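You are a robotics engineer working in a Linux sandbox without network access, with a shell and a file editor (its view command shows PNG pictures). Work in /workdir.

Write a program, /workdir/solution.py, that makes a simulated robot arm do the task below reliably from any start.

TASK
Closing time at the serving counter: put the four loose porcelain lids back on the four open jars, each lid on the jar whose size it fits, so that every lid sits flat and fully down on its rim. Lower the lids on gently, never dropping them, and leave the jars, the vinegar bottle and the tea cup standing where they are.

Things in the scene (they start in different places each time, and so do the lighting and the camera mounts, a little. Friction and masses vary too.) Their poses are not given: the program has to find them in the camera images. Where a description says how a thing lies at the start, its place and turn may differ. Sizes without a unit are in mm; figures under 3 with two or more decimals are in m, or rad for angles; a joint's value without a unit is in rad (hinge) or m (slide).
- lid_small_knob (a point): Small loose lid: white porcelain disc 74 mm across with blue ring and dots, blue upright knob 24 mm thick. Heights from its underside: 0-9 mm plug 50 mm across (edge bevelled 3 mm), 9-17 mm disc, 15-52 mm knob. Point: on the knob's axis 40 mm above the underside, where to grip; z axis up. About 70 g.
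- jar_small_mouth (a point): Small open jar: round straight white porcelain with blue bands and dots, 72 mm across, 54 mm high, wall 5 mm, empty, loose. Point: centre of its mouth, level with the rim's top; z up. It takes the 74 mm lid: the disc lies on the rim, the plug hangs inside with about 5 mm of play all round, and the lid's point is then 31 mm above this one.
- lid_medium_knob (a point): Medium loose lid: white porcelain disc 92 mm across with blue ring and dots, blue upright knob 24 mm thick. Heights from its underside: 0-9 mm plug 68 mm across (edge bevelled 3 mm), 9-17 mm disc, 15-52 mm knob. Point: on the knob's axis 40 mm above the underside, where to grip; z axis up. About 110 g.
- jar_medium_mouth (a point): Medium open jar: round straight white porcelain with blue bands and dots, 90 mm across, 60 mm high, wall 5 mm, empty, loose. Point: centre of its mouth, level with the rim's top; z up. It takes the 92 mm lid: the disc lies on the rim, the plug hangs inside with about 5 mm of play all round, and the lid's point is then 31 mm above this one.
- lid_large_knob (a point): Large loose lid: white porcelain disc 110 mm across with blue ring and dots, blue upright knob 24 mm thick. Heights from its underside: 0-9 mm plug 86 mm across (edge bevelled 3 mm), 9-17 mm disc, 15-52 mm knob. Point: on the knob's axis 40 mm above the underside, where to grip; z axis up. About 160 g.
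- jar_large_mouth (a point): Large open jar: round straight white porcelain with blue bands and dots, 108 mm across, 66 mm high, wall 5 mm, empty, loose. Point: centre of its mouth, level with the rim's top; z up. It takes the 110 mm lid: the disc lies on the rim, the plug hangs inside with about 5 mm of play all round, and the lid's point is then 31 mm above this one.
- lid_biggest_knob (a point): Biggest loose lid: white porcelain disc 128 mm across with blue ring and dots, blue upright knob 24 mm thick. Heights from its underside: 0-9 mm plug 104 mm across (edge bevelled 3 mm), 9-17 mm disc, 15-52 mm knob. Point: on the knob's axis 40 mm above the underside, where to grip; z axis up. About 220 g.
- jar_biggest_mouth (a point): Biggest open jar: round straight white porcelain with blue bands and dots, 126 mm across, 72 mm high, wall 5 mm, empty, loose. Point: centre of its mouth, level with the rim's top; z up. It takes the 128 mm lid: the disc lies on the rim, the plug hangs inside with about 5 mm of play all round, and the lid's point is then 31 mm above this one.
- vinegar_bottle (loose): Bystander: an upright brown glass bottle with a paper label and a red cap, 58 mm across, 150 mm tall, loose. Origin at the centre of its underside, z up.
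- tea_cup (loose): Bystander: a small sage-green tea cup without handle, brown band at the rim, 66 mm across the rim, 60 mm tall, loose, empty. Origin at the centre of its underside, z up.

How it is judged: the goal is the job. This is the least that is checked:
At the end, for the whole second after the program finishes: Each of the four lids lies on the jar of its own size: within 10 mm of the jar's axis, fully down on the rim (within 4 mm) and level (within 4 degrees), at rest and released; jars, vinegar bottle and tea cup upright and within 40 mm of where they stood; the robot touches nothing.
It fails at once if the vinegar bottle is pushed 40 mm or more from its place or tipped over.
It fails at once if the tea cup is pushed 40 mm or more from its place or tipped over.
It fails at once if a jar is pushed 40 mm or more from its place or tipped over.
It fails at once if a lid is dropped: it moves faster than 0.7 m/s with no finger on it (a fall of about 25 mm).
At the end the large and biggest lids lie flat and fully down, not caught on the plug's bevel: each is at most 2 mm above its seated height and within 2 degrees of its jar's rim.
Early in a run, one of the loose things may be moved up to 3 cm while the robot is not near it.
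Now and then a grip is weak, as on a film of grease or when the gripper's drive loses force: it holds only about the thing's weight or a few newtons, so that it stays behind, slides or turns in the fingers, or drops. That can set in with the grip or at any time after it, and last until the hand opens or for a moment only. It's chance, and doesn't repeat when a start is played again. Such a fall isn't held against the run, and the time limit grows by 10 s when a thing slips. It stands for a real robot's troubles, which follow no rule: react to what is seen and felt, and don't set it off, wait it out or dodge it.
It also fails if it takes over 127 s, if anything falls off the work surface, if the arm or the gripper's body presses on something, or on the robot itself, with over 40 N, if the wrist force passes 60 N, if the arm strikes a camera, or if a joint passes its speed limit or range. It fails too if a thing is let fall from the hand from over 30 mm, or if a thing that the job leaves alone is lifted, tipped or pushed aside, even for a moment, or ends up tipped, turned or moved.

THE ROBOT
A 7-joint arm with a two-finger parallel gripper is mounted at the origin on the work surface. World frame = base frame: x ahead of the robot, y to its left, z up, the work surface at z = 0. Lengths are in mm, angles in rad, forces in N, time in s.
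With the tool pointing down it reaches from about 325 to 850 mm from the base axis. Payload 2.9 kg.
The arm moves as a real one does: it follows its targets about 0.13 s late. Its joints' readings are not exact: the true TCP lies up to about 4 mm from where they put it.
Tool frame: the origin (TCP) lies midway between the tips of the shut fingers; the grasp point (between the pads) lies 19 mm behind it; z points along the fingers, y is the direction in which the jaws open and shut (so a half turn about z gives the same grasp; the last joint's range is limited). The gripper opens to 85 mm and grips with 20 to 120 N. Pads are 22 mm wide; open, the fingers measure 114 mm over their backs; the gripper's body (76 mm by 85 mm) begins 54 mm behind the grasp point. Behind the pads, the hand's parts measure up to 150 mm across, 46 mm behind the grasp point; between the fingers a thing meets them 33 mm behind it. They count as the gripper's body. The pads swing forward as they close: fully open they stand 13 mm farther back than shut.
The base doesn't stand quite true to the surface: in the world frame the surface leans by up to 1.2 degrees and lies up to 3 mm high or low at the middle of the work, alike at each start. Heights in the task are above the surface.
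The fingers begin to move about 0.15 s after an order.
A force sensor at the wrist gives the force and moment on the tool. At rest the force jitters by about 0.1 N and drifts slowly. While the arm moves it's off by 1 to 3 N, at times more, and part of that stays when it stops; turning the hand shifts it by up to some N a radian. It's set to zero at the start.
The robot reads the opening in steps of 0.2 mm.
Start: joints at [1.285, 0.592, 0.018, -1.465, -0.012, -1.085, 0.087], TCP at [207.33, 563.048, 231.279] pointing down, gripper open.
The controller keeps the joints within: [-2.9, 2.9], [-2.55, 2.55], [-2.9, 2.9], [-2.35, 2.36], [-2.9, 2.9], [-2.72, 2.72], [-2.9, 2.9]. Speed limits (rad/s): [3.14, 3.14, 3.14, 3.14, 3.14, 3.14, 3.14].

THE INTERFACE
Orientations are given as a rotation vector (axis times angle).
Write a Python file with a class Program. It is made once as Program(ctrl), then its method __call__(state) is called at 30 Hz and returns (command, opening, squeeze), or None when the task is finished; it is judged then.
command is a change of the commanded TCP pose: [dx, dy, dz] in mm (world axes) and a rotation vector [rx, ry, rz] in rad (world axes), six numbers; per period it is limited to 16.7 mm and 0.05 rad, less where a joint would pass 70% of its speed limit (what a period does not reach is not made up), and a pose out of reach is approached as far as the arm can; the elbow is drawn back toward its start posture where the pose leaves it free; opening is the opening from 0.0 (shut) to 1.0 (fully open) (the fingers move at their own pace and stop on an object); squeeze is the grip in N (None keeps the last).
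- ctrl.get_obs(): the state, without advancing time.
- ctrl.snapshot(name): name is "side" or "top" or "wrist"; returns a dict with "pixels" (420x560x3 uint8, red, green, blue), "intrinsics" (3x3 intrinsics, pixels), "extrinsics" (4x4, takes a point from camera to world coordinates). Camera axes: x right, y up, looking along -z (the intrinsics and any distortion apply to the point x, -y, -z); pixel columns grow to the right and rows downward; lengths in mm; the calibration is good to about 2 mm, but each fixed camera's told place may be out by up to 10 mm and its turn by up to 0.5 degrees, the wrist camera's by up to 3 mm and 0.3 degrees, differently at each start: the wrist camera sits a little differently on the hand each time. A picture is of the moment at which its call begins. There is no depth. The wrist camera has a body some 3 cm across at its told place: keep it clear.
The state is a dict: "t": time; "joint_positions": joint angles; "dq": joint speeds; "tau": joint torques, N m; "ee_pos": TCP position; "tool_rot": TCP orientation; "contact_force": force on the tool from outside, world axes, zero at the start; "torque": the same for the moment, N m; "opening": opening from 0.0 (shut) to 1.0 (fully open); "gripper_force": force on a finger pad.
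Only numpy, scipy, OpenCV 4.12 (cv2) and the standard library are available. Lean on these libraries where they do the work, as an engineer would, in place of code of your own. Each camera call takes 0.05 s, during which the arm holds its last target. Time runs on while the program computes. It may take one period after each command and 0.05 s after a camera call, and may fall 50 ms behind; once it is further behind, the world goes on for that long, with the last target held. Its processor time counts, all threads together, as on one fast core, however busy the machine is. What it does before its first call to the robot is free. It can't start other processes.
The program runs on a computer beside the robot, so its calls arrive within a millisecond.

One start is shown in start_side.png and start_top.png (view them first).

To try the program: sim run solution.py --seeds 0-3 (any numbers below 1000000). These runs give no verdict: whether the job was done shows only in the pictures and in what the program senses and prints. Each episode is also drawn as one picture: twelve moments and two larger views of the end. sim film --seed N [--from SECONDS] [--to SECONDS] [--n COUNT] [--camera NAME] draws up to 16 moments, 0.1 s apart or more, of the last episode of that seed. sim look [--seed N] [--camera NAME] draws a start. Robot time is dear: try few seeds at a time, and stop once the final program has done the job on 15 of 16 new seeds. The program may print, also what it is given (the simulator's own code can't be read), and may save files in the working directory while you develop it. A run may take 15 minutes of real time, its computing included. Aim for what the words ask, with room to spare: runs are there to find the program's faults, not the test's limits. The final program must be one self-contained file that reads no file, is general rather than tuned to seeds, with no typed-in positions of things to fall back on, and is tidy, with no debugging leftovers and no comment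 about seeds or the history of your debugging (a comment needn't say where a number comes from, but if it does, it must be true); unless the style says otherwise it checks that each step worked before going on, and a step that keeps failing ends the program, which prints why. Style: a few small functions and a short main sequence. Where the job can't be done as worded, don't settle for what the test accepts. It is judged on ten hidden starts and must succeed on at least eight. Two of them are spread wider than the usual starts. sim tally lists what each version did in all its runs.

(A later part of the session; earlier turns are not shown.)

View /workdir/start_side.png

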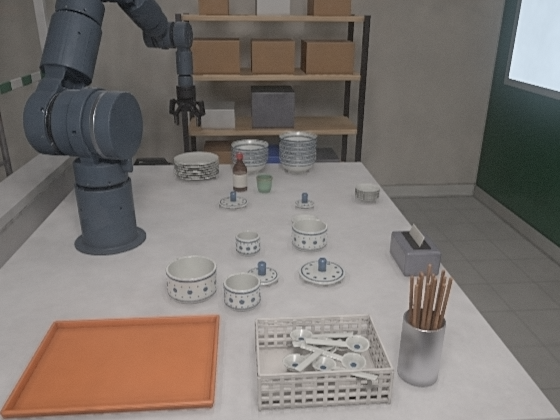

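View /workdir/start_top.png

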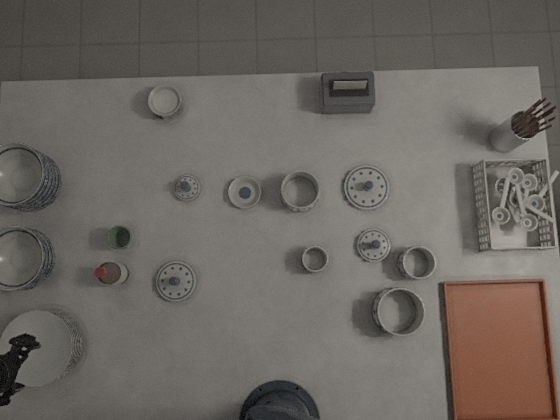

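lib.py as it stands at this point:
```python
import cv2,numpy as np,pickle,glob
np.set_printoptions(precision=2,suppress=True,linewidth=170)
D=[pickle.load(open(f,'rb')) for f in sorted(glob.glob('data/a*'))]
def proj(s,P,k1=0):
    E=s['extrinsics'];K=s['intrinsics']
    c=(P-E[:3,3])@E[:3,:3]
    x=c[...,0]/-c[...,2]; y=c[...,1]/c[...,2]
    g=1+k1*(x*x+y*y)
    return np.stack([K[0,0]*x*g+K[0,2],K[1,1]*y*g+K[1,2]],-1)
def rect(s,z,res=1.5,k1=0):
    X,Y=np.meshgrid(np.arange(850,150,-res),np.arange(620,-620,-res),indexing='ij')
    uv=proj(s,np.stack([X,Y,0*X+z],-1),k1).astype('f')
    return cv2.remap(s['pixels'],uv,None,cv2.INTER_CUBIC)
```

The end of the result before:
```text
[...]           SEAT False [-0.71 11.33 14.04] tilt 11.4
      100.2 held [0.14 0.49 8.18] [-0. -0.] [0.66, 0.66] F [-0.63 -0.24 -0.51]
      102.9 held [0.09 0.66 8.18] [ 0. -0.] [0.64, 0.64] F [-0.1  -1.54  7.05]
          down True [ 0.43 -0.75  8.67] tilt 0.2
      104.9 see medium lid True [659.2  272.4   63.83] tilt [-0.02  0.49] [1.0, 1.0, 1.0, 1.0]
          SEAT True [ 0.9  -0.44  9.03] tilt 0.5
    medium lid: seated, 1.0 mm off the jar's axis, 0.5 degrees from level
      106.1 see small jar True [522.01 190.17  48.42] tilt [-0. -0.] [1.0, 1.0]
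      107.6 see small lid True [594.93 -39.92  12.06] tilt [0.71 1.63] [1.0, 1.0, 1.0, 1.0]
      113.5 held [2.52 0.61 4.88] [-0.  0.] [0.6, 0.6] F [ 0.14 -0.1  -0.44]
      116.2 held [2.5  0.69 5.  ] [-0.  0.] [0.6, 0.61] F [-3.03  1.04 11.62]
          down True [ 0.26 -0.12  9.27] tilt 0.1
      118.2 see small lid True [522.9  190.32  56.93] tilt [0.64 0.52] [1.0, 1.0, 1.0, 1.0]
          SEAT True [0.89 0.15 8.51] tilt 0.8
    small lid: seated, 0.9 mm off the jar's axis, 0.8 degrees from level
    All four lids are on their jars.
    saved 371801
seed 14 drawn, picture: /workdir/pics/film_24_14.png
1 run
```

```bash
cd /workdir; python3 - <<'E'
from lib import *
import os
for f in sorted(glob.glob('data/r*'),key=os.path.getmtime):
    L=pickle.load(open(f,'rb'))['log']; o=[]
    for i in range(20,len(L)):
        if L[i][2]==0 and L[i-1][2]>0:
            j=i
            while L[j][2]==0: j+=1
            g=np.array([l[0]['gripper_force'] for l in L[i+13:j]]); gap=np.array([l[0]['opening']*85 for l in L[i+13:j]])
            m=gap>21
            o.append(f"{g[0]:.0f}/{np.percentile(g[m],15):.0f}{'LOST' if gap.min()<17 else ''}")
    print(f[5:11],o)
L=pickle.load(open('data/r371801.pkl','rb'))['log']
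for t0 in(53.2,60.7,68.3):
  print()
  for st,p,o in L[::2]:
    if t0<st['t']<t0+1.3: print(f"{st['t']:.2f}",st['ee_pos'],st['contact_force'],f"{st['opening']*85:.1f} {st['gripper_force']:.1f}")
E
```

```text
r36153 ['40/39', '40/39', '40/39', '40/39']
r34104 ['39/39', '39/39', '40/39', '40/40']
r36670 ['40/39', '40/40', '40/39', '40/39']
r33915 ['40/39', '40/39', '40/39', '40/39']
r35413 ['39/39', '40/39', '39/39', '40/21', '39/39']
r33488 ['39/39', '39/39', '39/39', '40/39']
r37656 ['40/39', '40/39', '40/39', '40/39']
r35416 ['40/39', '41/41', '40/39LOST', '40/39', '40/39', '40/39', '39/39']
r37309 ['40/39', '40/13LOST', '40/40', '40/39LOST', '40/39', '40/39', '40/39', '42/42']
r37550 ['21/21', '20/20', '21/20', '21/20']
r34606 ['20/20', '21/20', '21/20', '22/21']
r37839 ['20/20', '20/4LOST', '20/20', '21/20', '21/5LOST', '20/20']
r34923 ['21/20', '20/20', '20/20', '21/21']
r35088 ['20/20', '21/21', '21/20', '21/21']
r35868 ['20/15LOST', '20/20', '21/20', '20/10LOST', '20/20', '21/21']
r37180 ['21/20', '21/20', '21/7LOST', '21/7LOST', '21/20', '22/20', '23/22', '20/20']

53.23 [ 596.86 -245.47   24.5 ] [-0.32  0.86 -0.21] 27.0 0.0
53.29 [ 597.18 -245.58   24.74] [-0.07  0.41 -0.65] 23.2 20.4
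53.36 [ 597.19 -245.52   24.58] [-0.83  1.1   3.18] 23.2 21.1
53.42 [ 597.07 -245.59   24.56] [0.06 0.69 2.12] 23.2 20.8
53.65 [ 595.96 -245.19   23.86] [-0.42  0.39  0.65] 23.6 10.1
53.72 [ 595.97 -245.18   23.86] [-0.75  0.34  0.62] 23.6 10.1
53.78 [ 596.01 -245.17   23.84] [-0.8   0.15  0.56] 23.6 10.1
53.85 [ 596.25 -244.87   24.99] [-0.22  0.18 -2.79] 23.6 9.6
53.92 [ 595.47 -244.44   31.6 ] [ 0.31  1.16 -1.67] 23.6 7.8
53.98 [ 594.16 -244.25   42.29] [-0.16  1.43 -0.45] 23.6 5.0
54.05 [ 593.53 -244.38   54.67] [-0.06  0.31 -0.28] 22.2 7.5
54.12 [ 593.16 -244.48   67.59] [-0.88  0.53  0.26] 11.7 0.0
54.18 [ 595.35 -245.34   79.95] [-0.21  1.46  1.67] 1.3 0.0
54.25 [ 598.51 -246.38   87.03] [0.42 0.37 2.75] 0.0 0.0
54.32 [ 598.28 -245.89   86.78] [0.12 0.53 0.2 ] 0.0 0.0
54.38 [ 597.11 -245.07   85.67] [-0.77  0.98 -0.52] 1.5 0.0
54.45 [ 598.04 -245.41   86.86] [0.22 0.3  1.23] 10.9 0.0

60.75 [ 595.13 -246.11   24.67] [-1.57  1.84  4.67] 23.2 21.3
60.82 [ 595.4  -246.22   24.79] [0.18 1.06 2.4 ] 23.2 20.9
60.88 [ 595.41 -246.2    24.76] [-0.14  0.75  2.21] 23.2 20.9
61.11 [ 594.16 -245.82   24.  ] [-0.01  0.51  0.48] 23.6 10.0
61.17 [ 594.16 -245.82   23.99] [0.04 0.64 0.8 ] 23.6 9.9
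61.24 [ 594.19 -245.82   23.98] [-0.05  0.58  0.94] 23.6 9.9
61.31 [ 594.26 -245.68   24.14] [ 0.16  0.08 -1.39] 23.6 9.6
61.38 [ 594.3  -245.34   27.67] [ 0.37 -0.05 -2.56] 23.6 8.7
61.44 [ 592.87 -244.93   36.77] [ 0.05  0.22 -0.71] 23.6 6.3
61.51 [ 591.96 -244.92   48.41] [-0.17  1.07 -1.18] 23.2 5.6
61.58 [ 591.43 -245.04   61.2 ] [-0.19  0.95  0.09] 16.9 0.0
61.64 [ 592.18 -245.42   74.11] [-0.36  0.81  1.01] 6.3 0.0
61.71 [ 595.41 -246.65   84.58] [-0.16  1.09  2.54] 0.2 0.0
61.77 [ 597.05 -246.94   87.59] [0.17 0.63 1.79] 0.0 0.0
61.84 [ 595.62 -245.93   85.86] [-0.98  0.43 -0.46] 0.0 0.0
61.91 [ 595.87 -245.86   86.36] [0.02 0.27 0.77] 5.9 0.0
61.98 [ 596.08 -246.29   86.83] [-0.17  0.11  1.16] 15.7 0.0

68.34 [ 593.63 -246.87   24.88] [ 0.15  0.49 -0.81] 23.2 20.4
68.41 [ 593.64 -246.81   24.72] [-0.47  0.83  3.28] 23.2 21.1
68.47 [ 593.52 -246.82   24.72] [1.05 0.93 4.07] 23.2 21.2
68.83 [ 593.36 -246.78   24.65] [1.57 1.   6.95] 23.2 21.5
68.90 [ 593.37 -246.77   24.65] [1.24 0.7  6.94] 23.2 21.6
68.97 [ 593.38 -246.76   24.64] [0.95 0.34 7.19] 23.2 21.6
69.03 [ 593.09 -246.36   25.02] [ 0.37  0.39 -2.79] 23.2 20.4
69.10 [ 591.74 -245.22   29.61] [ 0.12  0.07 -3.45] 23.2 20.4
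69.17 [ 590.07 -245.23   40.05] [-1.17  0.5  -1.44] 23.2 20.4
69.23 [ 589.27 -245.79   52.76] [ 0.13  0.97 -1.42] 23.2 20.4
69.30 [ 588.72 -245.98   66.24] [-1.14  0.51 -1.13] 23.2 20.4
69.37 [ 589.67 -246.36   79.45] [-0.11  0.3  -0.64] 23.2 20.4
69.43 [ 591.86 -246.57   91.61] [ 0.63  0.74 -0.41] 23.2 20.4
69.50 [ 593.23 -246.65  101.46] [ 0.01  1.14 -0.13] 23.2 20.4
69.57 [ 593.48 -246.75  108.59] [-0.07  1.07  0.13] 23.2 20.4
```

```bash
cd /workdir; python3 -m pyflakes solution.py 2>&1 | head -3; awk 'length>118' solution.py; wc -l solution.py; md5sum solution.py; sim run solution.py --seeds 100-103; sim run solution.py --seeds 104-107
```

```text
585 solution.py
f59f925e0f476e362372c1be682173d9  solution.py
seed 100: ran (72.38 s, 1.82 s of it while the program computed)
  peaks (forces smoothed over 0.04 s; joint_speed as a share of its limit): {'wrist_N': 24.45, 'joint_speed': 0.45}
  printed:
    biggest lid: seated, 2.1 mm off the jar's axis, 0.6 degrees from level
    large lid: seated, 1.3 mm off the jar's axis, 1.1 degrees from level
    medium lid: seated, 4.1 mm off the jar's axis, 2.0 degrees from level
    small lid: seated, 1.3 mm off the jar's axis, 1.5 degrees from level
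    All four lids are on their jars.
seed 101: ran (68.36 s, 1.62 s of it while the program computed)
  peaks (forces smoothed over 0.04 s; joint_speed as a share of its limit): {'wrist_N': 10.92, 'joint_speed': 0.27}
  printed:
    biggest lid: seated, 0.8 mm off the jar's axis, 0.7 degrees from level
    large lid: seated, 1.1 mm off the jar's axis, 0.4 degrees from level
    medium lid: seated, 1.4 mm off the jar's axis, 0.6 degrees from level
    small lid: seated, 0.6 mm off the jar's axis, 0.7 degrees from level
    All four lids are on their jars.
seed 102: ran (70.98 s, 1.82 s of it while the program computed)
  peaks (forces smoothed over 0.04 s; joint_speed as a share of its limit): {'wrist_N': 20.06, 'joint_speed': 0.29}
  printed:
    biggest lid: seated, 1.4 mm off the jar's axis, 0.7 degrees from level
    large lid: seated, 0.9 mm off the jar's axis, 0.3 degrees from level
    medium lid: seated, 1.4 mm off the jar's axis, 0.9 degrees from level
    small lid: seated, 1.3 mm off the jar's axis, 0.3 degrees from level
    All four lids are on their jars.
seed 103: ran (88.67 s, 1.93 s of it while the program computed)
  peaks (forces smoothed over 0.04 s; joint_speed as a share of its limit): {'wrist_N': 25.06, 'joint_speed': 0.39}
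  printed:
    biggest lid: it is not between the fingers
    biggest lid: seated, 1.8 mm off the jar's axis, 0.5 degrees from level
    large lid: seated, 0.5 mm off the jar's axis, 0.5 degrees from level
    medium lid: seated, 1.5 mm off the jar's axis, 1.0 degrees from level
    small lid: seated, 0.5 mm off the jar's axis, 1.0 degrees from level
    All four lids are on their jars.
seed 100 drawn, picture: /workdir/pics/film_28_100.png
seed 101 drawn, picture: /workdir/pics/film_28_101.png
seed 102 drawn, picture: /workdir/pics/film_28_102.png
seed 103 drawn, picture: /workdir/pics/film_28_103.png
4 run
seed 104: ran (79.39 s, 2.19 s of it while the program computed)
  peaks (forces smoothed over 0.04 s; joint_speed as a share of its limit): {'wrist_N': 22.92, 'joint_speed': 0.4}
  printed:
    biggest lid: seated, 3.9 mm off the jar's axis, 0.2 degrees from level
    large lid: seated, 1.7 mm off the jar's axis, 0.6 degrees from level
    medium lid: seated, 1.0 mm off the jar's axis, 0.8 degrees from level
    small lid: seated, 2.4 mm off the jar's axis, 0.3 degrees from level
    All four lids are on their jars.
seed 105: ran (65.44 s, 2.31 s of it while the program computed)
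  peaks (forces smoothed over 0.04 s; joint_speed as a share of its limit): {'wrist_N': 16.75, 'joint_speed': 0.24}
  printed:
    biggest lid: seated, 1.2 mm off the jar's axis, 0.4 degrees from level
    large lid: seated, 0.5 mm off the jar's axis, 0.6 degrees from level
    medium lid: seated, 2.6 mm off the jar's axis, 0.9 degrees from level
    small lid: seated, 0.9 mm off the jar's axis, 0.7 degrees from level
    All four lids are on their jars.
seed 106: ran (101.19 s, 2.11 s of it while the program computed)
  peaks (forces smoothed over 0.04 s; joint_speed as a share of its limit): {'wrist_N': 30.27, 'joint_speed': 0.44}
  printed:
    biggest lid: it is not between the fingers
    biggest lid: it is not between the fingers
    biggest lid: seated, 1.3 mm off the jar's axis, 0.8 degrees from level
    large lid: seated, 1.0 mm off the jar's axis, 0.7 degrees from level
    medium lid: seated, 0.3 mm off the jar's axis, 0.3 degrees from level
    small lid: seated, 2.7 mm off the jar's axis, 1.0 degrees from level
    All four lids are on their jars.
seed 107: ran (65.03 s, 2.09 s of it while the program computed)
  peaks (forces smoothed over 0.04 s; joint_speed as a share of its limit): {'wrist_N': 20.25, 'joint_speed': 0.43}
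  printed:
    biggest lid: seated, 1.6 mm off the jar's axis, 0.4 degrees from level
    large lid: seated, 1.8 mm off the jar's axis, 0.6 degrees from level
    medium lid: seated, 1.4 mm off the jar's axis, 0.8 degrees from level
    small lid: seated, 0.6 mm off the jar's axis, 0.6 degrees from level
    All four lids are on their jars.
seed 104 drawn, picture: /workdir/pics/film_32_104.png
seed 105 drawn, picture: /workdir/pics/film_32_105.png
seed 106 drawn, picture: /workdir/pics/film_32_106.png
seed 107 drawn, picture: /workdir/pics/film_32_107.png
4 run
```

```bash
cd /workdir; cat > ends.py <<'E'
import cv2,numpy as np,glob,subprocess,sys
rows=[]
for s in sys.argv[1:]:
    p=subprocess.run(['sim','look','--seed',s,'--camera','top'],capture_output=True,text=True).stdout.split()[-1]
    a=cv2.imread(p); f=cv2.imread(sorted(glob.glob(f'pics/film_*_{s}.png'))[-1]); b=cv2.resize(f[-450:,600:],(560,420))
    r=np.hstack([a[60:360],b[60:360]]); cv2.putText(r,s,(5,25),0,.9,(0,255,255),2); rows.append(r)
cv2.imwrite('m.png',np.vstack([np.hstack(rows[i:i+2]) for i in range(0,len(rows),2)]))
E
python3 ends.py 100 101 102 103 104 105 106 107; sim film --seed 106 --from 16 --to 40 --n 16 --camera wrist
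```

View /workdir/m.png

View /workdir/pics/part_4_106.png

```text
picture: /workdir/pics/part_4_106.png
```

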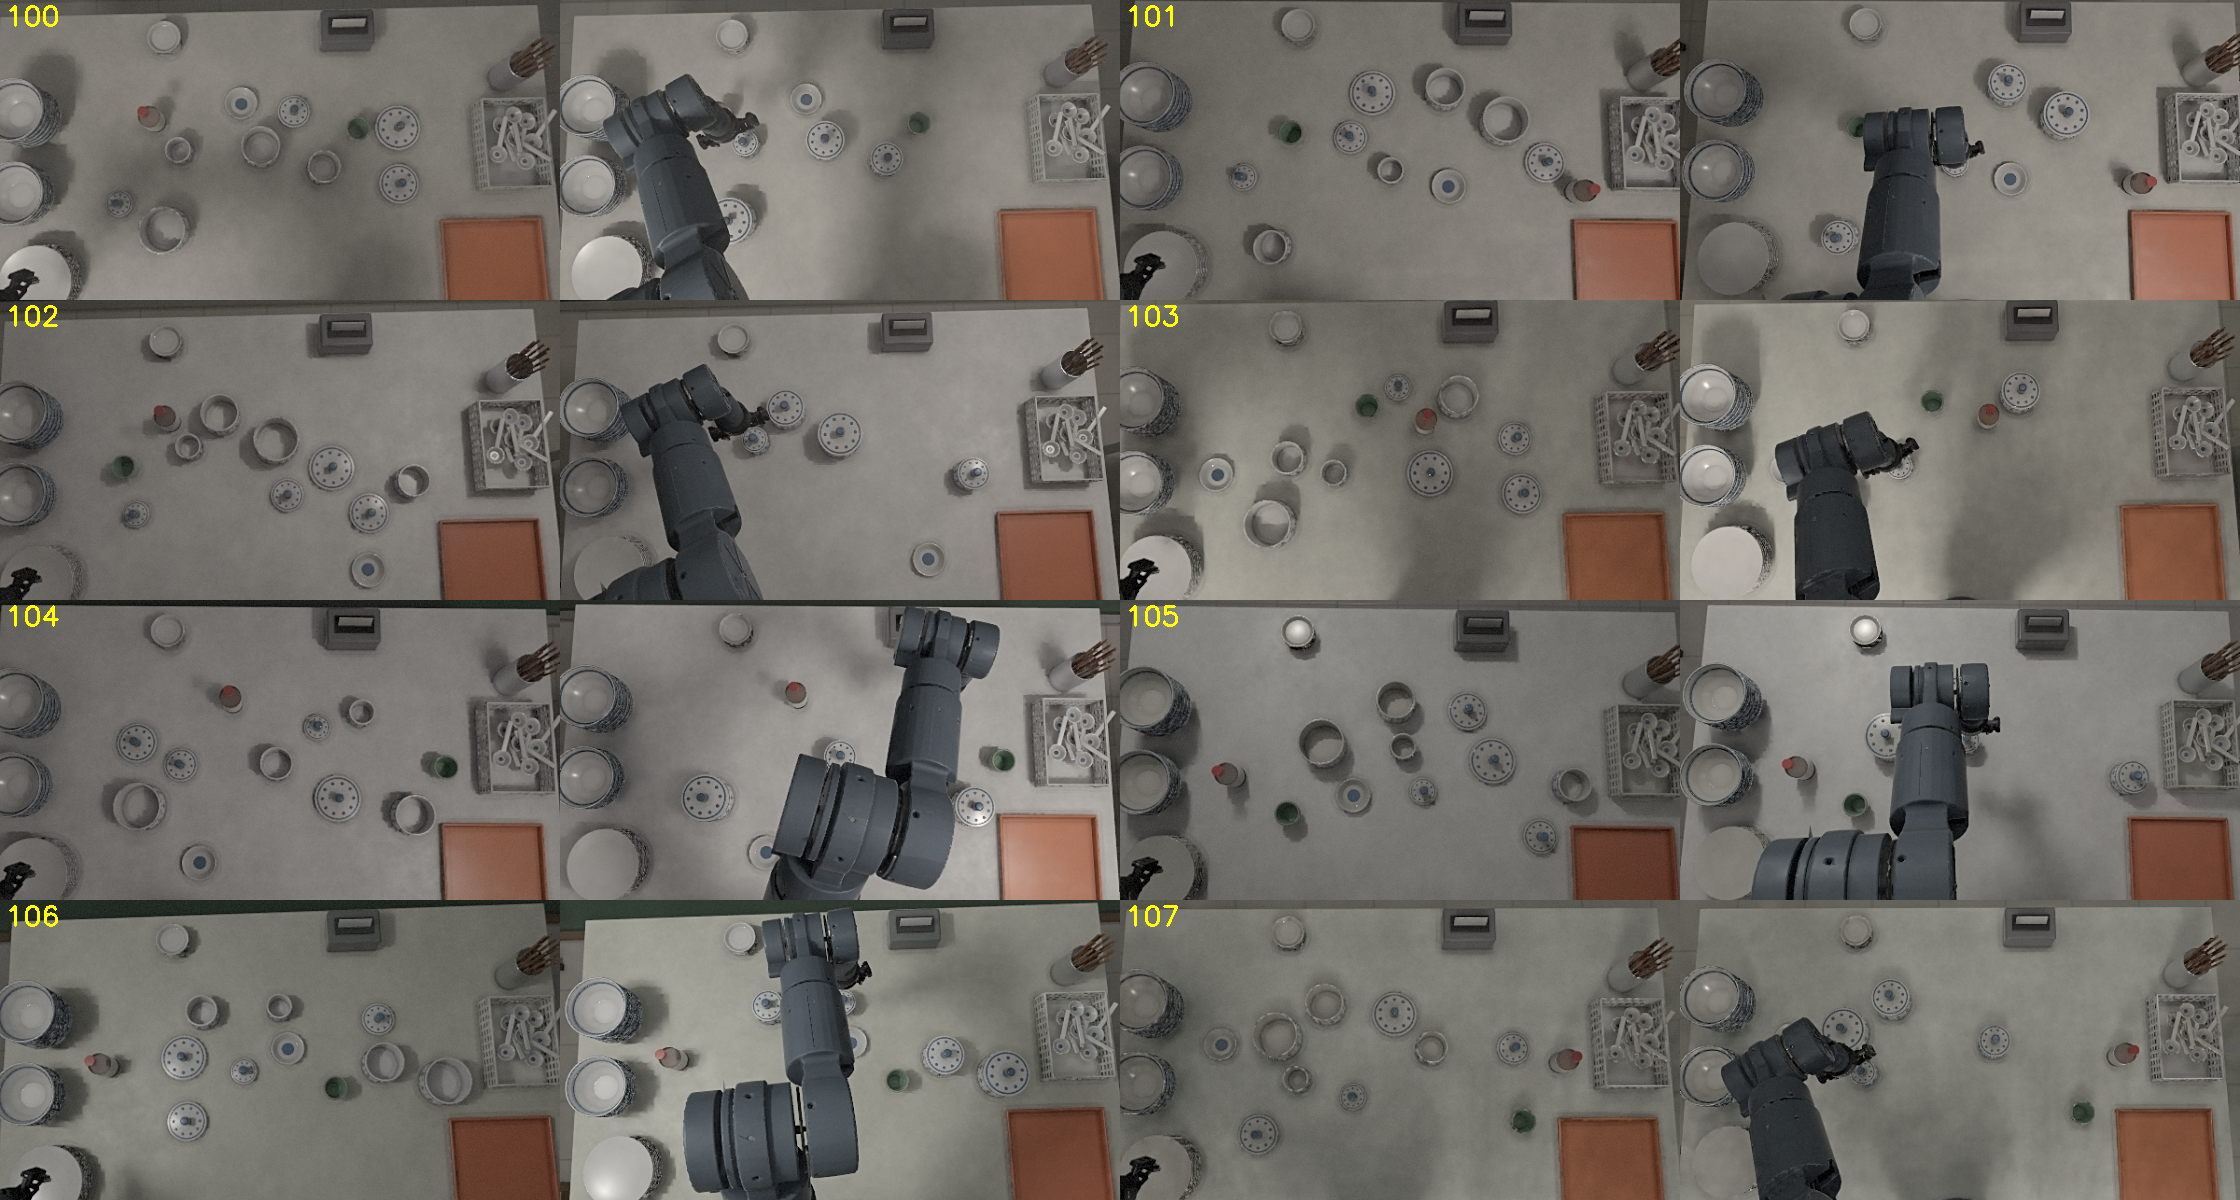

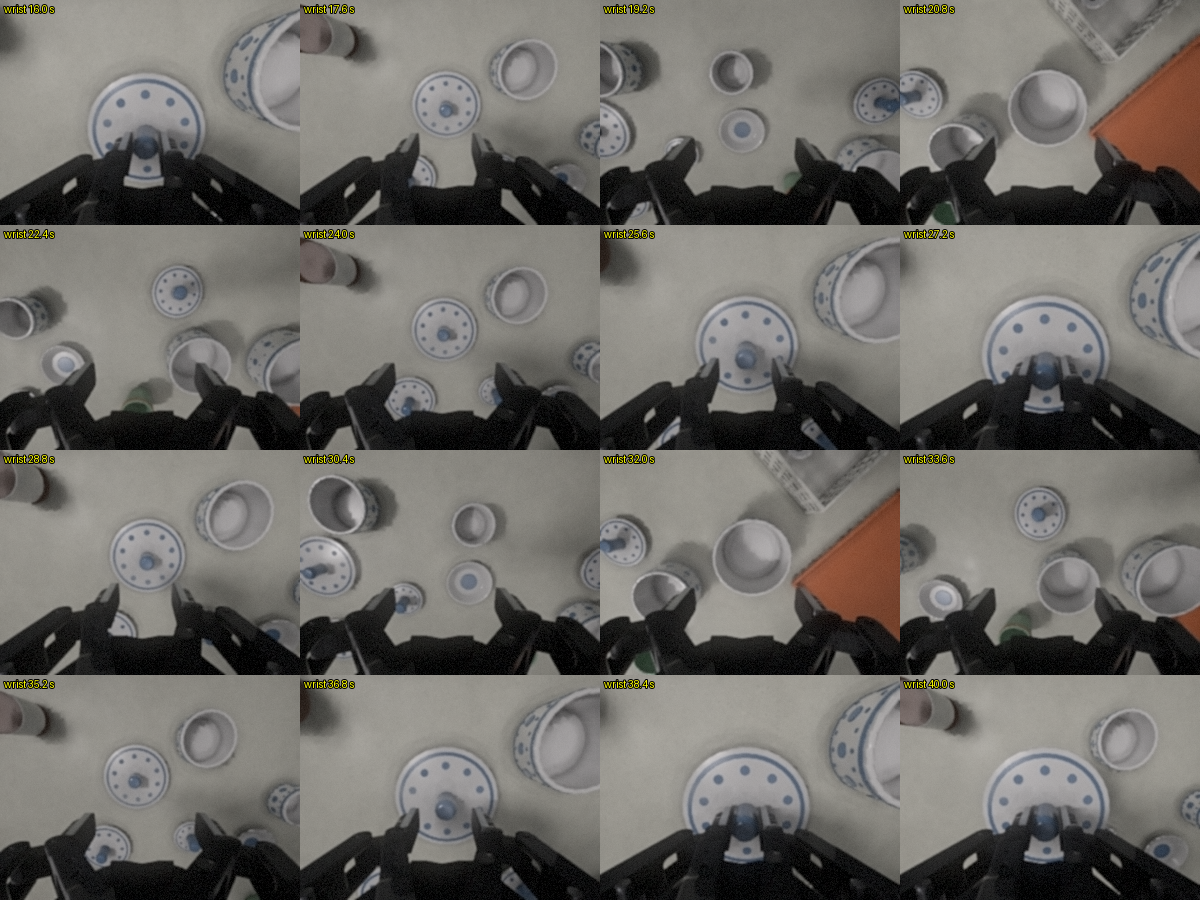

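```bash
cd /workdir; sim run solution.py --seeds 108-111; sim run solution.py --seeds 112-115; python3 ends.py 108 109 110 111 112 113 114 115
```

View /workdir/m.png

```text
seed 108: ran (78.27 s, 2.27 s of it while the program computed)
  peaks (forces smoothed over 0.04 s; joint_speed as a share of its limit): {'wrist_N': 26.23, 'joint_speed': 0.27}
  printed:
    biggest lid: seated, 1.7 mm off the jar's axis, 0.5 degrees from level
    large lid: it is not between the fingers
    large lid: seated, 3.7 mm off the jar's axis, 0.5 degrees from level
    medium lid: seated, 2.2 mm off the jar's axis, 0.4 degrees from level
    small lid: seated, 0.9 mm off the jar's axis, 0.6 degrees from level
    All four lids are on their jars.
seed 109: ran (78.53 s, 2.46 s of it while the program computed)
  peaks (forces smoothed over 0.04 s; joint_speed as a share of its limit): {'wrist_N': 17.18, 'joint_speed': 0.41}
  printed:
    biggest lid: seated, 1.5 mm off the jar's axis, 0.4 degrees from level
    large lid: seated, 1.5 mm off the jar's axis, 0.5 degrees from level
    medium lid: seated, 1.5 mm off the jar's axis, 0.8 degrees from level
    small lid: seated, 1.8 mm off the jar's axis, 0.8 degrees from level
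    All four lids are on their jars.
seed 110: ran (88.07 s, 2.48 s of it while the program computed)
  peaks (forces smoothed over 0.04 s; joint_speed as a share of its limit): {'wrist_N': 29.3, 'joint_speed': 0.44}
  printed:
    biggest lid: it is not between the fingers
    biggest lid: seated, 3.3 mm off the jar's axis, 0.5 degrees from level
    large lid: seated, 1.4 mm off the jar's axis, 0.5 degrees from level
    medium lid: seated, 1.4 mm off the jar's axis, 0.5 degrees from level
    small lid: seated, 1.0 mm off the jar's axis, 1.1 degrees from level
    All four lids are on their jars.
seed 111: ran (75.05 s, 2.12 s of it while the program computed)
  peaks (forces smoothed over 0.04 s; joint_speed as a share of its limit): {'wrist_N': 32.22, 'joint_speed': 0.39}
  printed:
    biggest lid: seated, 2.2 mm off the jar's axis, 0.0 degrees from level
    large lid: seated, 1.0 mm off the jar's axis, 0.3 degrees from level
    medium lid: seated, 2.4 mm off the jar's axis, 0.2 degrees from level
    small lid: seated, 1.7 mm off the jar's axis, 0.3 degrees from level
    All four lids are on their jars.
seed 108 drawn, picture: /workdir/pics/film_36_108.png
seed 109 drawn, picture: /workdir/pics/film_36_109.png
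seed 110 drawn, picture: /workdir/pics/film_36_110.png
seed 111 drawn, picture: /workdir/pics/film_36_111.png
4 run
seed 112: ran (80.28 s, 2.38 s of it while the program computed)
  peaks (forces smoothed over 0.04 s; joint_speed as a share of its limit): {'wrist_N': 14.22, 'joint_speed': 0.24}
  printed:
    biggest lid: seated, 0.8 mm off the jar's axis, 0.4 degrees from level
    large lid: seated, 1.2 mm off the jar's axis, 0.7 degrees from level
    medium lid: seated, 1.9 mm off the jar's axis, 0.6 degrees from level
    small lid: seated, 1.3 mm off the jar's axis, 0.5 degrees from level
    All four lids are on their jars.
seed 113: ran (68.96 s, 2.16 s of it while the program computed)
  peaks (forces smoothed over 0.04 s; joint_speed as a share of its limit): {'wrist_N': 14.84, 'joint_speed': 0.33}
  printed:
    biggest lid: seated, 1.2 mm off the jar's axis, 0.8 degrees from level
    large lid: seated, 1.4 mm off the jar's axis, 0.9 degrees from level
    medium lid: seated, 3.4 mm off the jar's axis, 0.8 degrees from level
    small lid: seated, 1.5 mm off the jar's axis, 0.6 degrees from level
    All four lids are on their jars.
seed 114: ran (81.4 s, 2.47 s of it while the program computed)
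  peaks (forces smoothed over 0.04 s; joint_speed as a share of its limit): {'wrist_N': 32.12, 'joint_speed': 0.33}
  printed:
    biggest lid: seated, 1.3 mm off the jar's axis, 0.9 degrees from level
    large lid: seated, 1.2 mm off the jar's axis, 0.8 degrees from level
    medium lid: seated, 0.9 mm off the jar's axis, 0.5 degrees from level
    small lid: seated, 1.7 mm off the jar's axis, 0.2 degrees from level
    All four lids are on their jars.
seed 115: ran (73.82 s, 1.48 s of it while the program computed)
  peaks (forces smoothed over 0.04 s; joint_speed as a share of its limit): {'wrist_N': 16.5, 'joint_speed': 0.27}
  printed:
    biggest lid: seated, 0.3 mm off the jar's axis, 0.3 degrees from level
    large lid: seated, 1.7 mm off the jar's axis, 0.5 degrees from level
    medium lid: seated, 3.3 mm off the jar's axis, 0.9 degrees from level
    small lid: seated, 1.3 mm off the jar's axis, 1.0 degrees from level
    All four lids are on their jars.
seed 112 drawn, picture: /workdir/pics/film_40_112.png
seed 113 drawn, picture: /workdir/pics/film_40_113.png
seed 114 drawn, picture: /workdir/pics/film_40_114.png
seed 115 drawn, picture: /workdir/pics/film_40_115.png
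4 run
```

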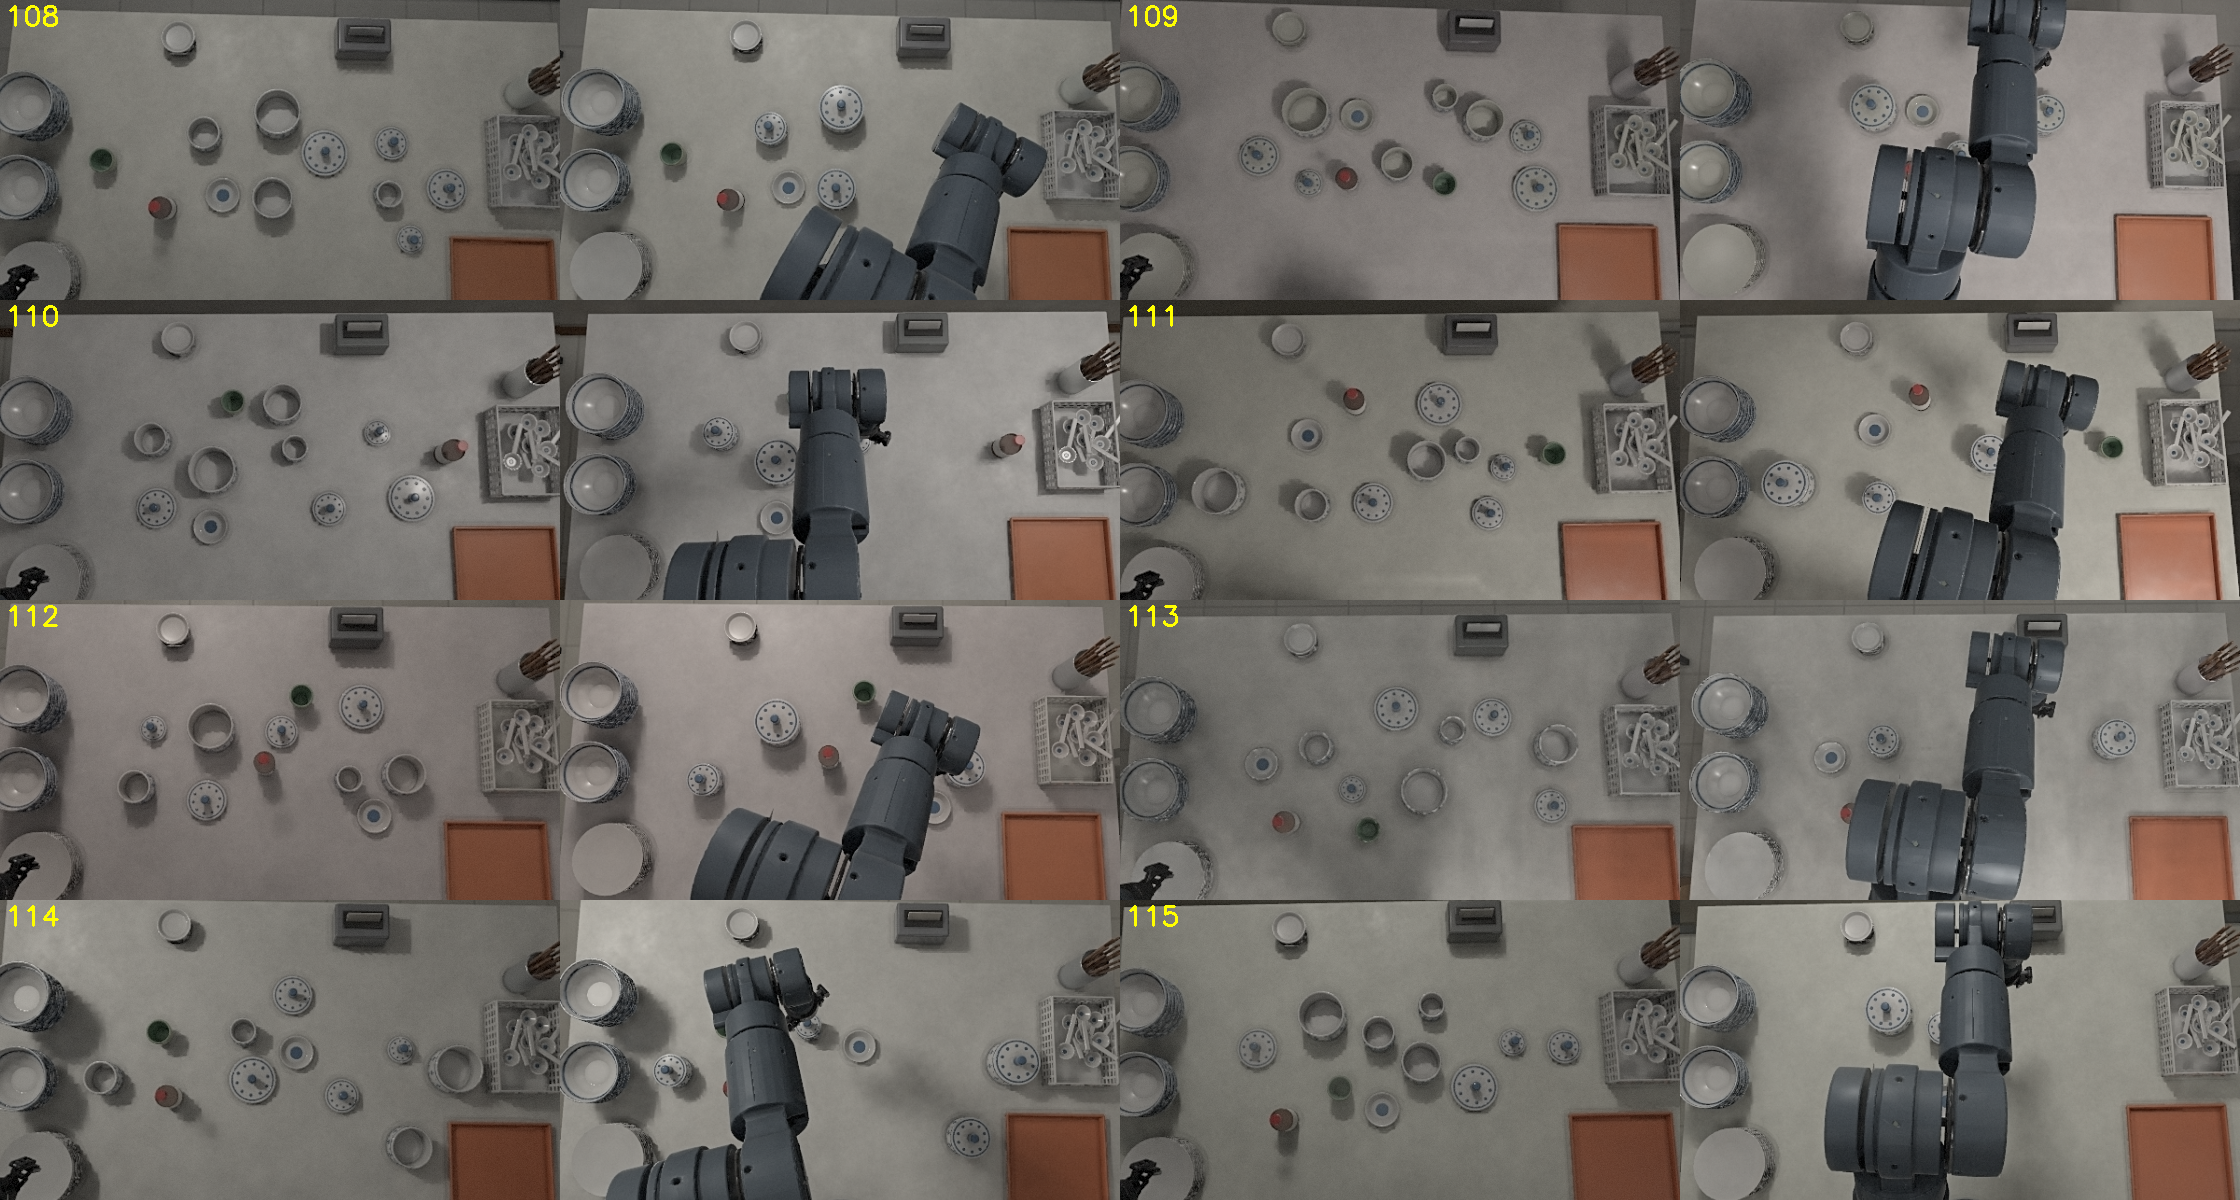

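```bash
cd /workdir; python3 - <<'E'
import cv2,numpy as np,subprocess
T={100:72.3,102:70.9,103:88.6,109:78.4,110:88,113:68.9,114:81.3,115:73.7}
def film(s,a,b,n,c): return cv2.imread(subprocess.run(f'sim film --seed {s} --from {a} --to {b} --n {n} --camera {c}'.split(),capture_output=True,text=True).stdout.split()[-1])
r=[]
for s,t in T.items():
    f=film(s,0,t,2,'side'); cv2.putText(f,str(s),(5,60),0,.9,(0,255,255),2); r.append(f[:340])
cv2.imwrite('m.png',np.vstack([np.hstack(r[i:i+2]) for i in range(0,8,2)]))
r=[film(103,15,22,8,'wrist'),film(108,27,36,8,'wrist'),film(110,16,23,8,'wrist')]
cv2.imwrite('z.png',np.vstack(r))
E
sim tally | tail -30; md5sum solution.py
```

View /workdir/m.png

View /workdir/z.png

```text
version 1, probe0.py: 1 runs, on seeds 0; peak wrist force 1 N, highest fall 0 mm, largest shift of a thing to be left alone 0 mm
version 2, probe1.py: 3 runs, on seeds 0-2; peak wrist force 3 N, highest fall 0 mm, largest shift of a thing to be left alone 0 mm
version 3, dev.py: 1 runs, on seeds 0; peak wrist force 30 N, highest fall 0 mm, largest shift of a thing to be left alone 0 mm
version 4, dev.py: 4 runs, on seeds 1-4; peak wrist force 30 N, highest fall 0 mm, largest shift of a thing to be left alone 2 mm
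version 5, dev.py: 4 runs, on seeds 6-9; peak wrist force 33 N, highest fall 0 mm, largest shift of a thing to be left alone 0 mm
version 6, devA.py: 1 runs, on seeds 9; peak wrist force 29 N, highest fall 123 mm, largest shift of a thing to be left alone 6 mm
version 7, devB.py: 1 runs, on seeds 8; peak wrist force 23 N, highest fall 22 mm, largest shift of a thing to be left alone 18 mm
version 8, dev.py: 4 runs, on seeds 10-13; peak wrist force 27 N, highest fall 6 mm, largest shift of a thing to be left alone 0 mm
version 9, dev.py: 4 runs, on seeds 12,14-16; peak wrist force 26 N, highest fall 0 mm, largest shift of a thing to be left alone 0 mm
version 10, devA.py: 1 runs, on seeds 14; peak wrist force 26 N, highest fall 0 mm, largest shift of a thing to be left alone 0 mm
version 11, solution.py as it stands: 16 runs, on seeds 100-115; peak wrist force 32 N, highest fall 0 mm, largest shift of a thing to be left alone 0 mm
f59f925e0f476e362372c1be682173d9  solution.py
```

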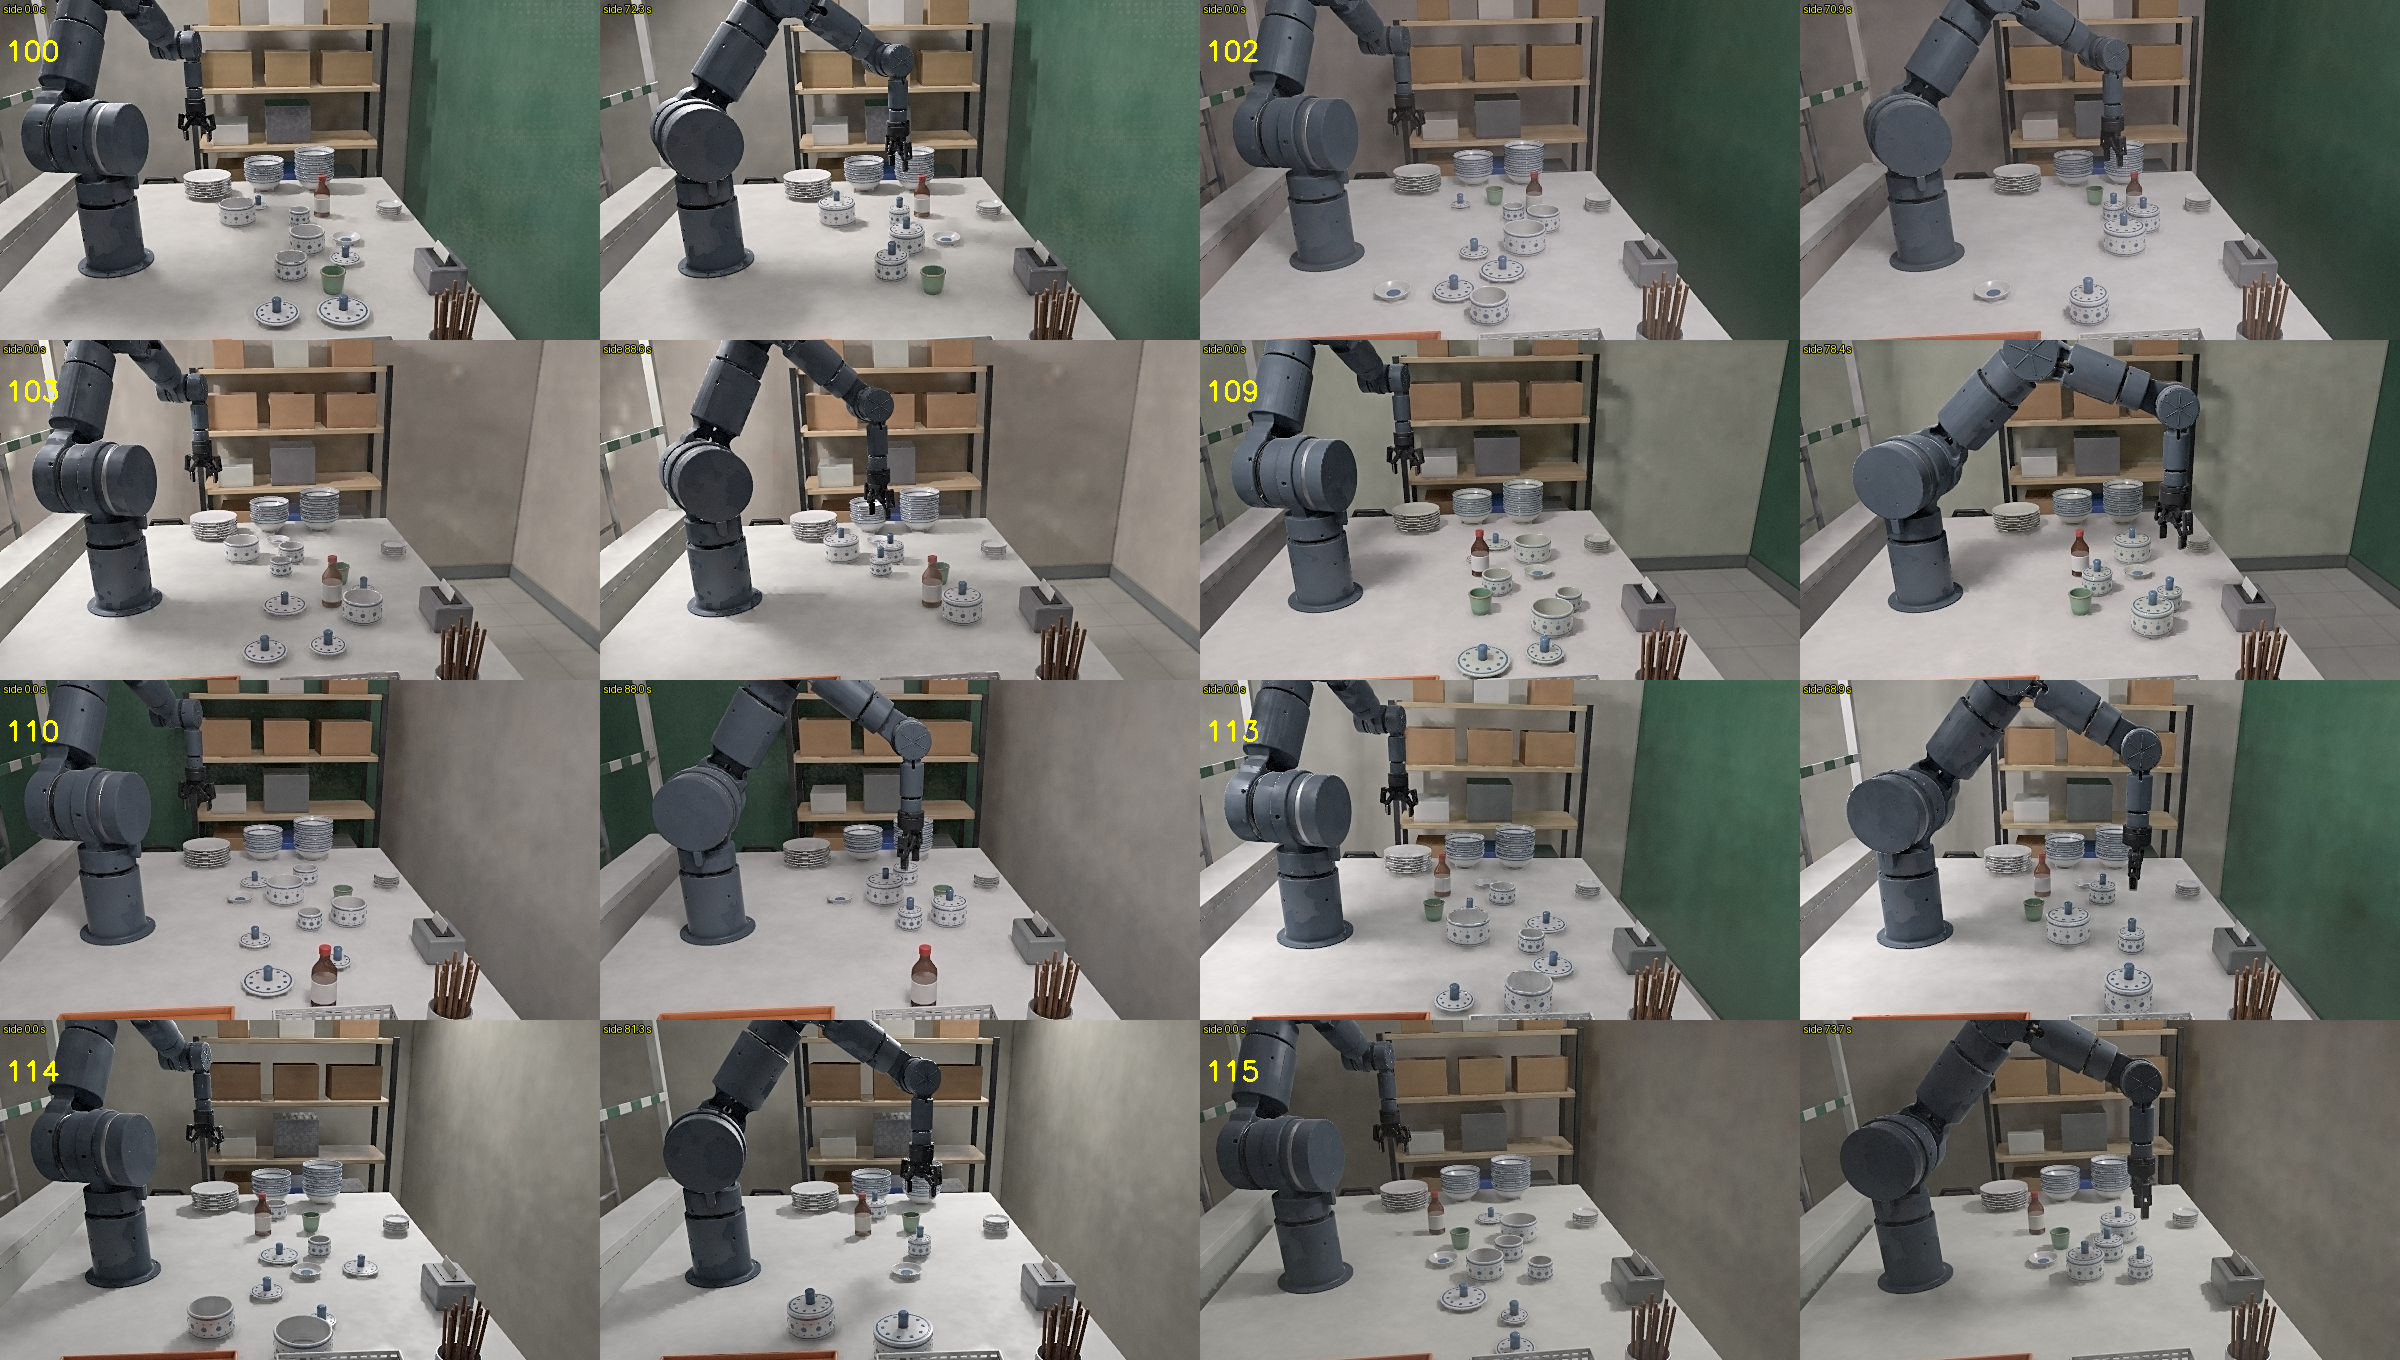

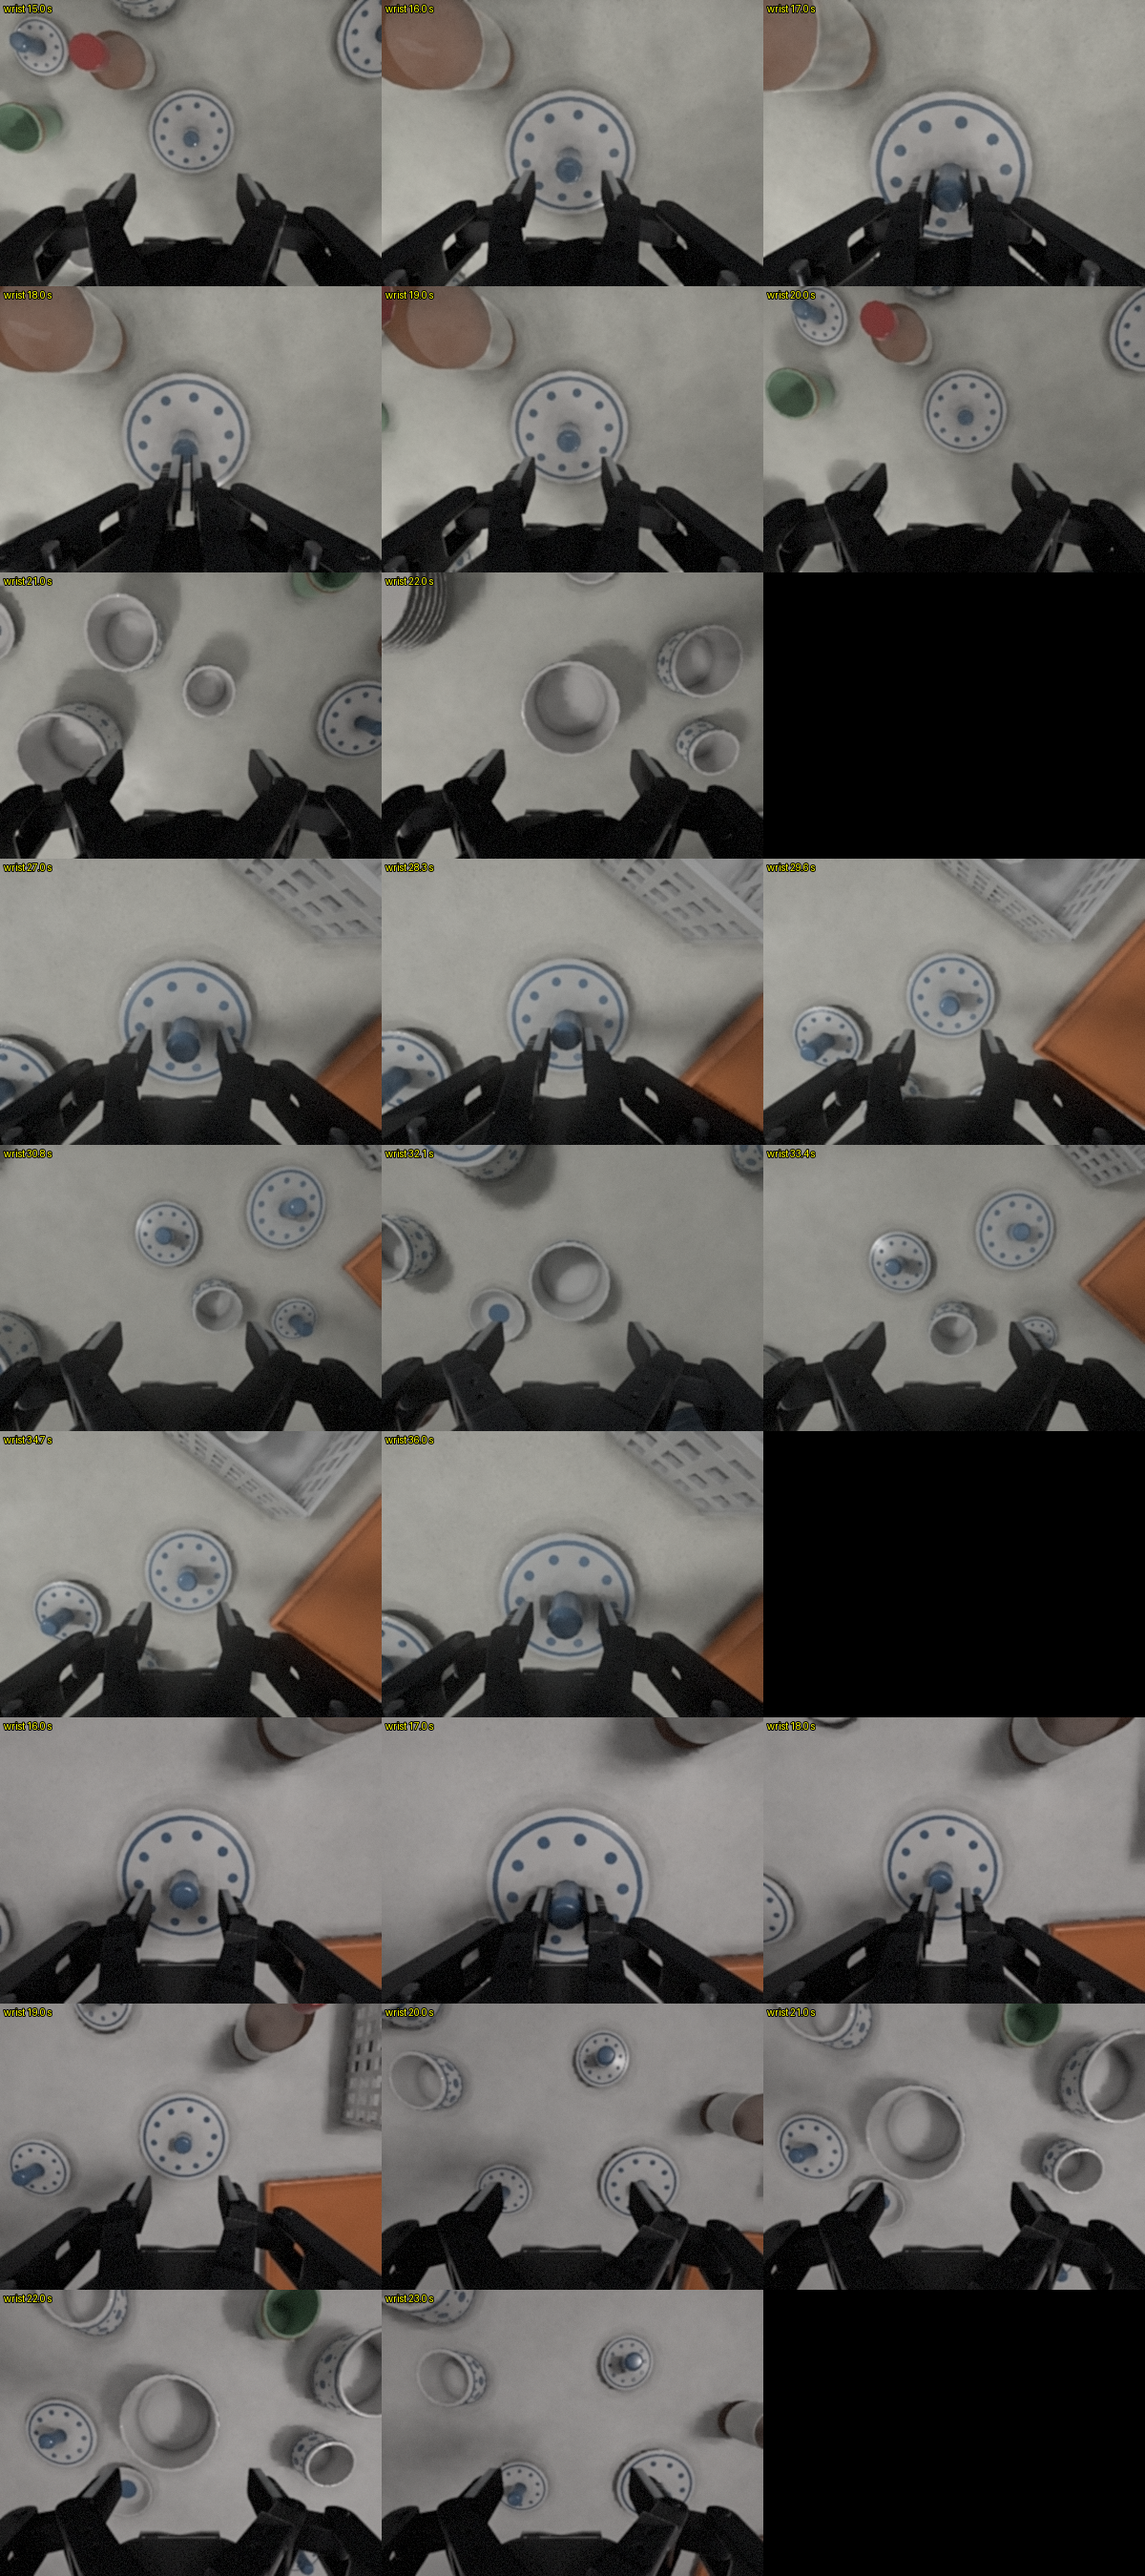

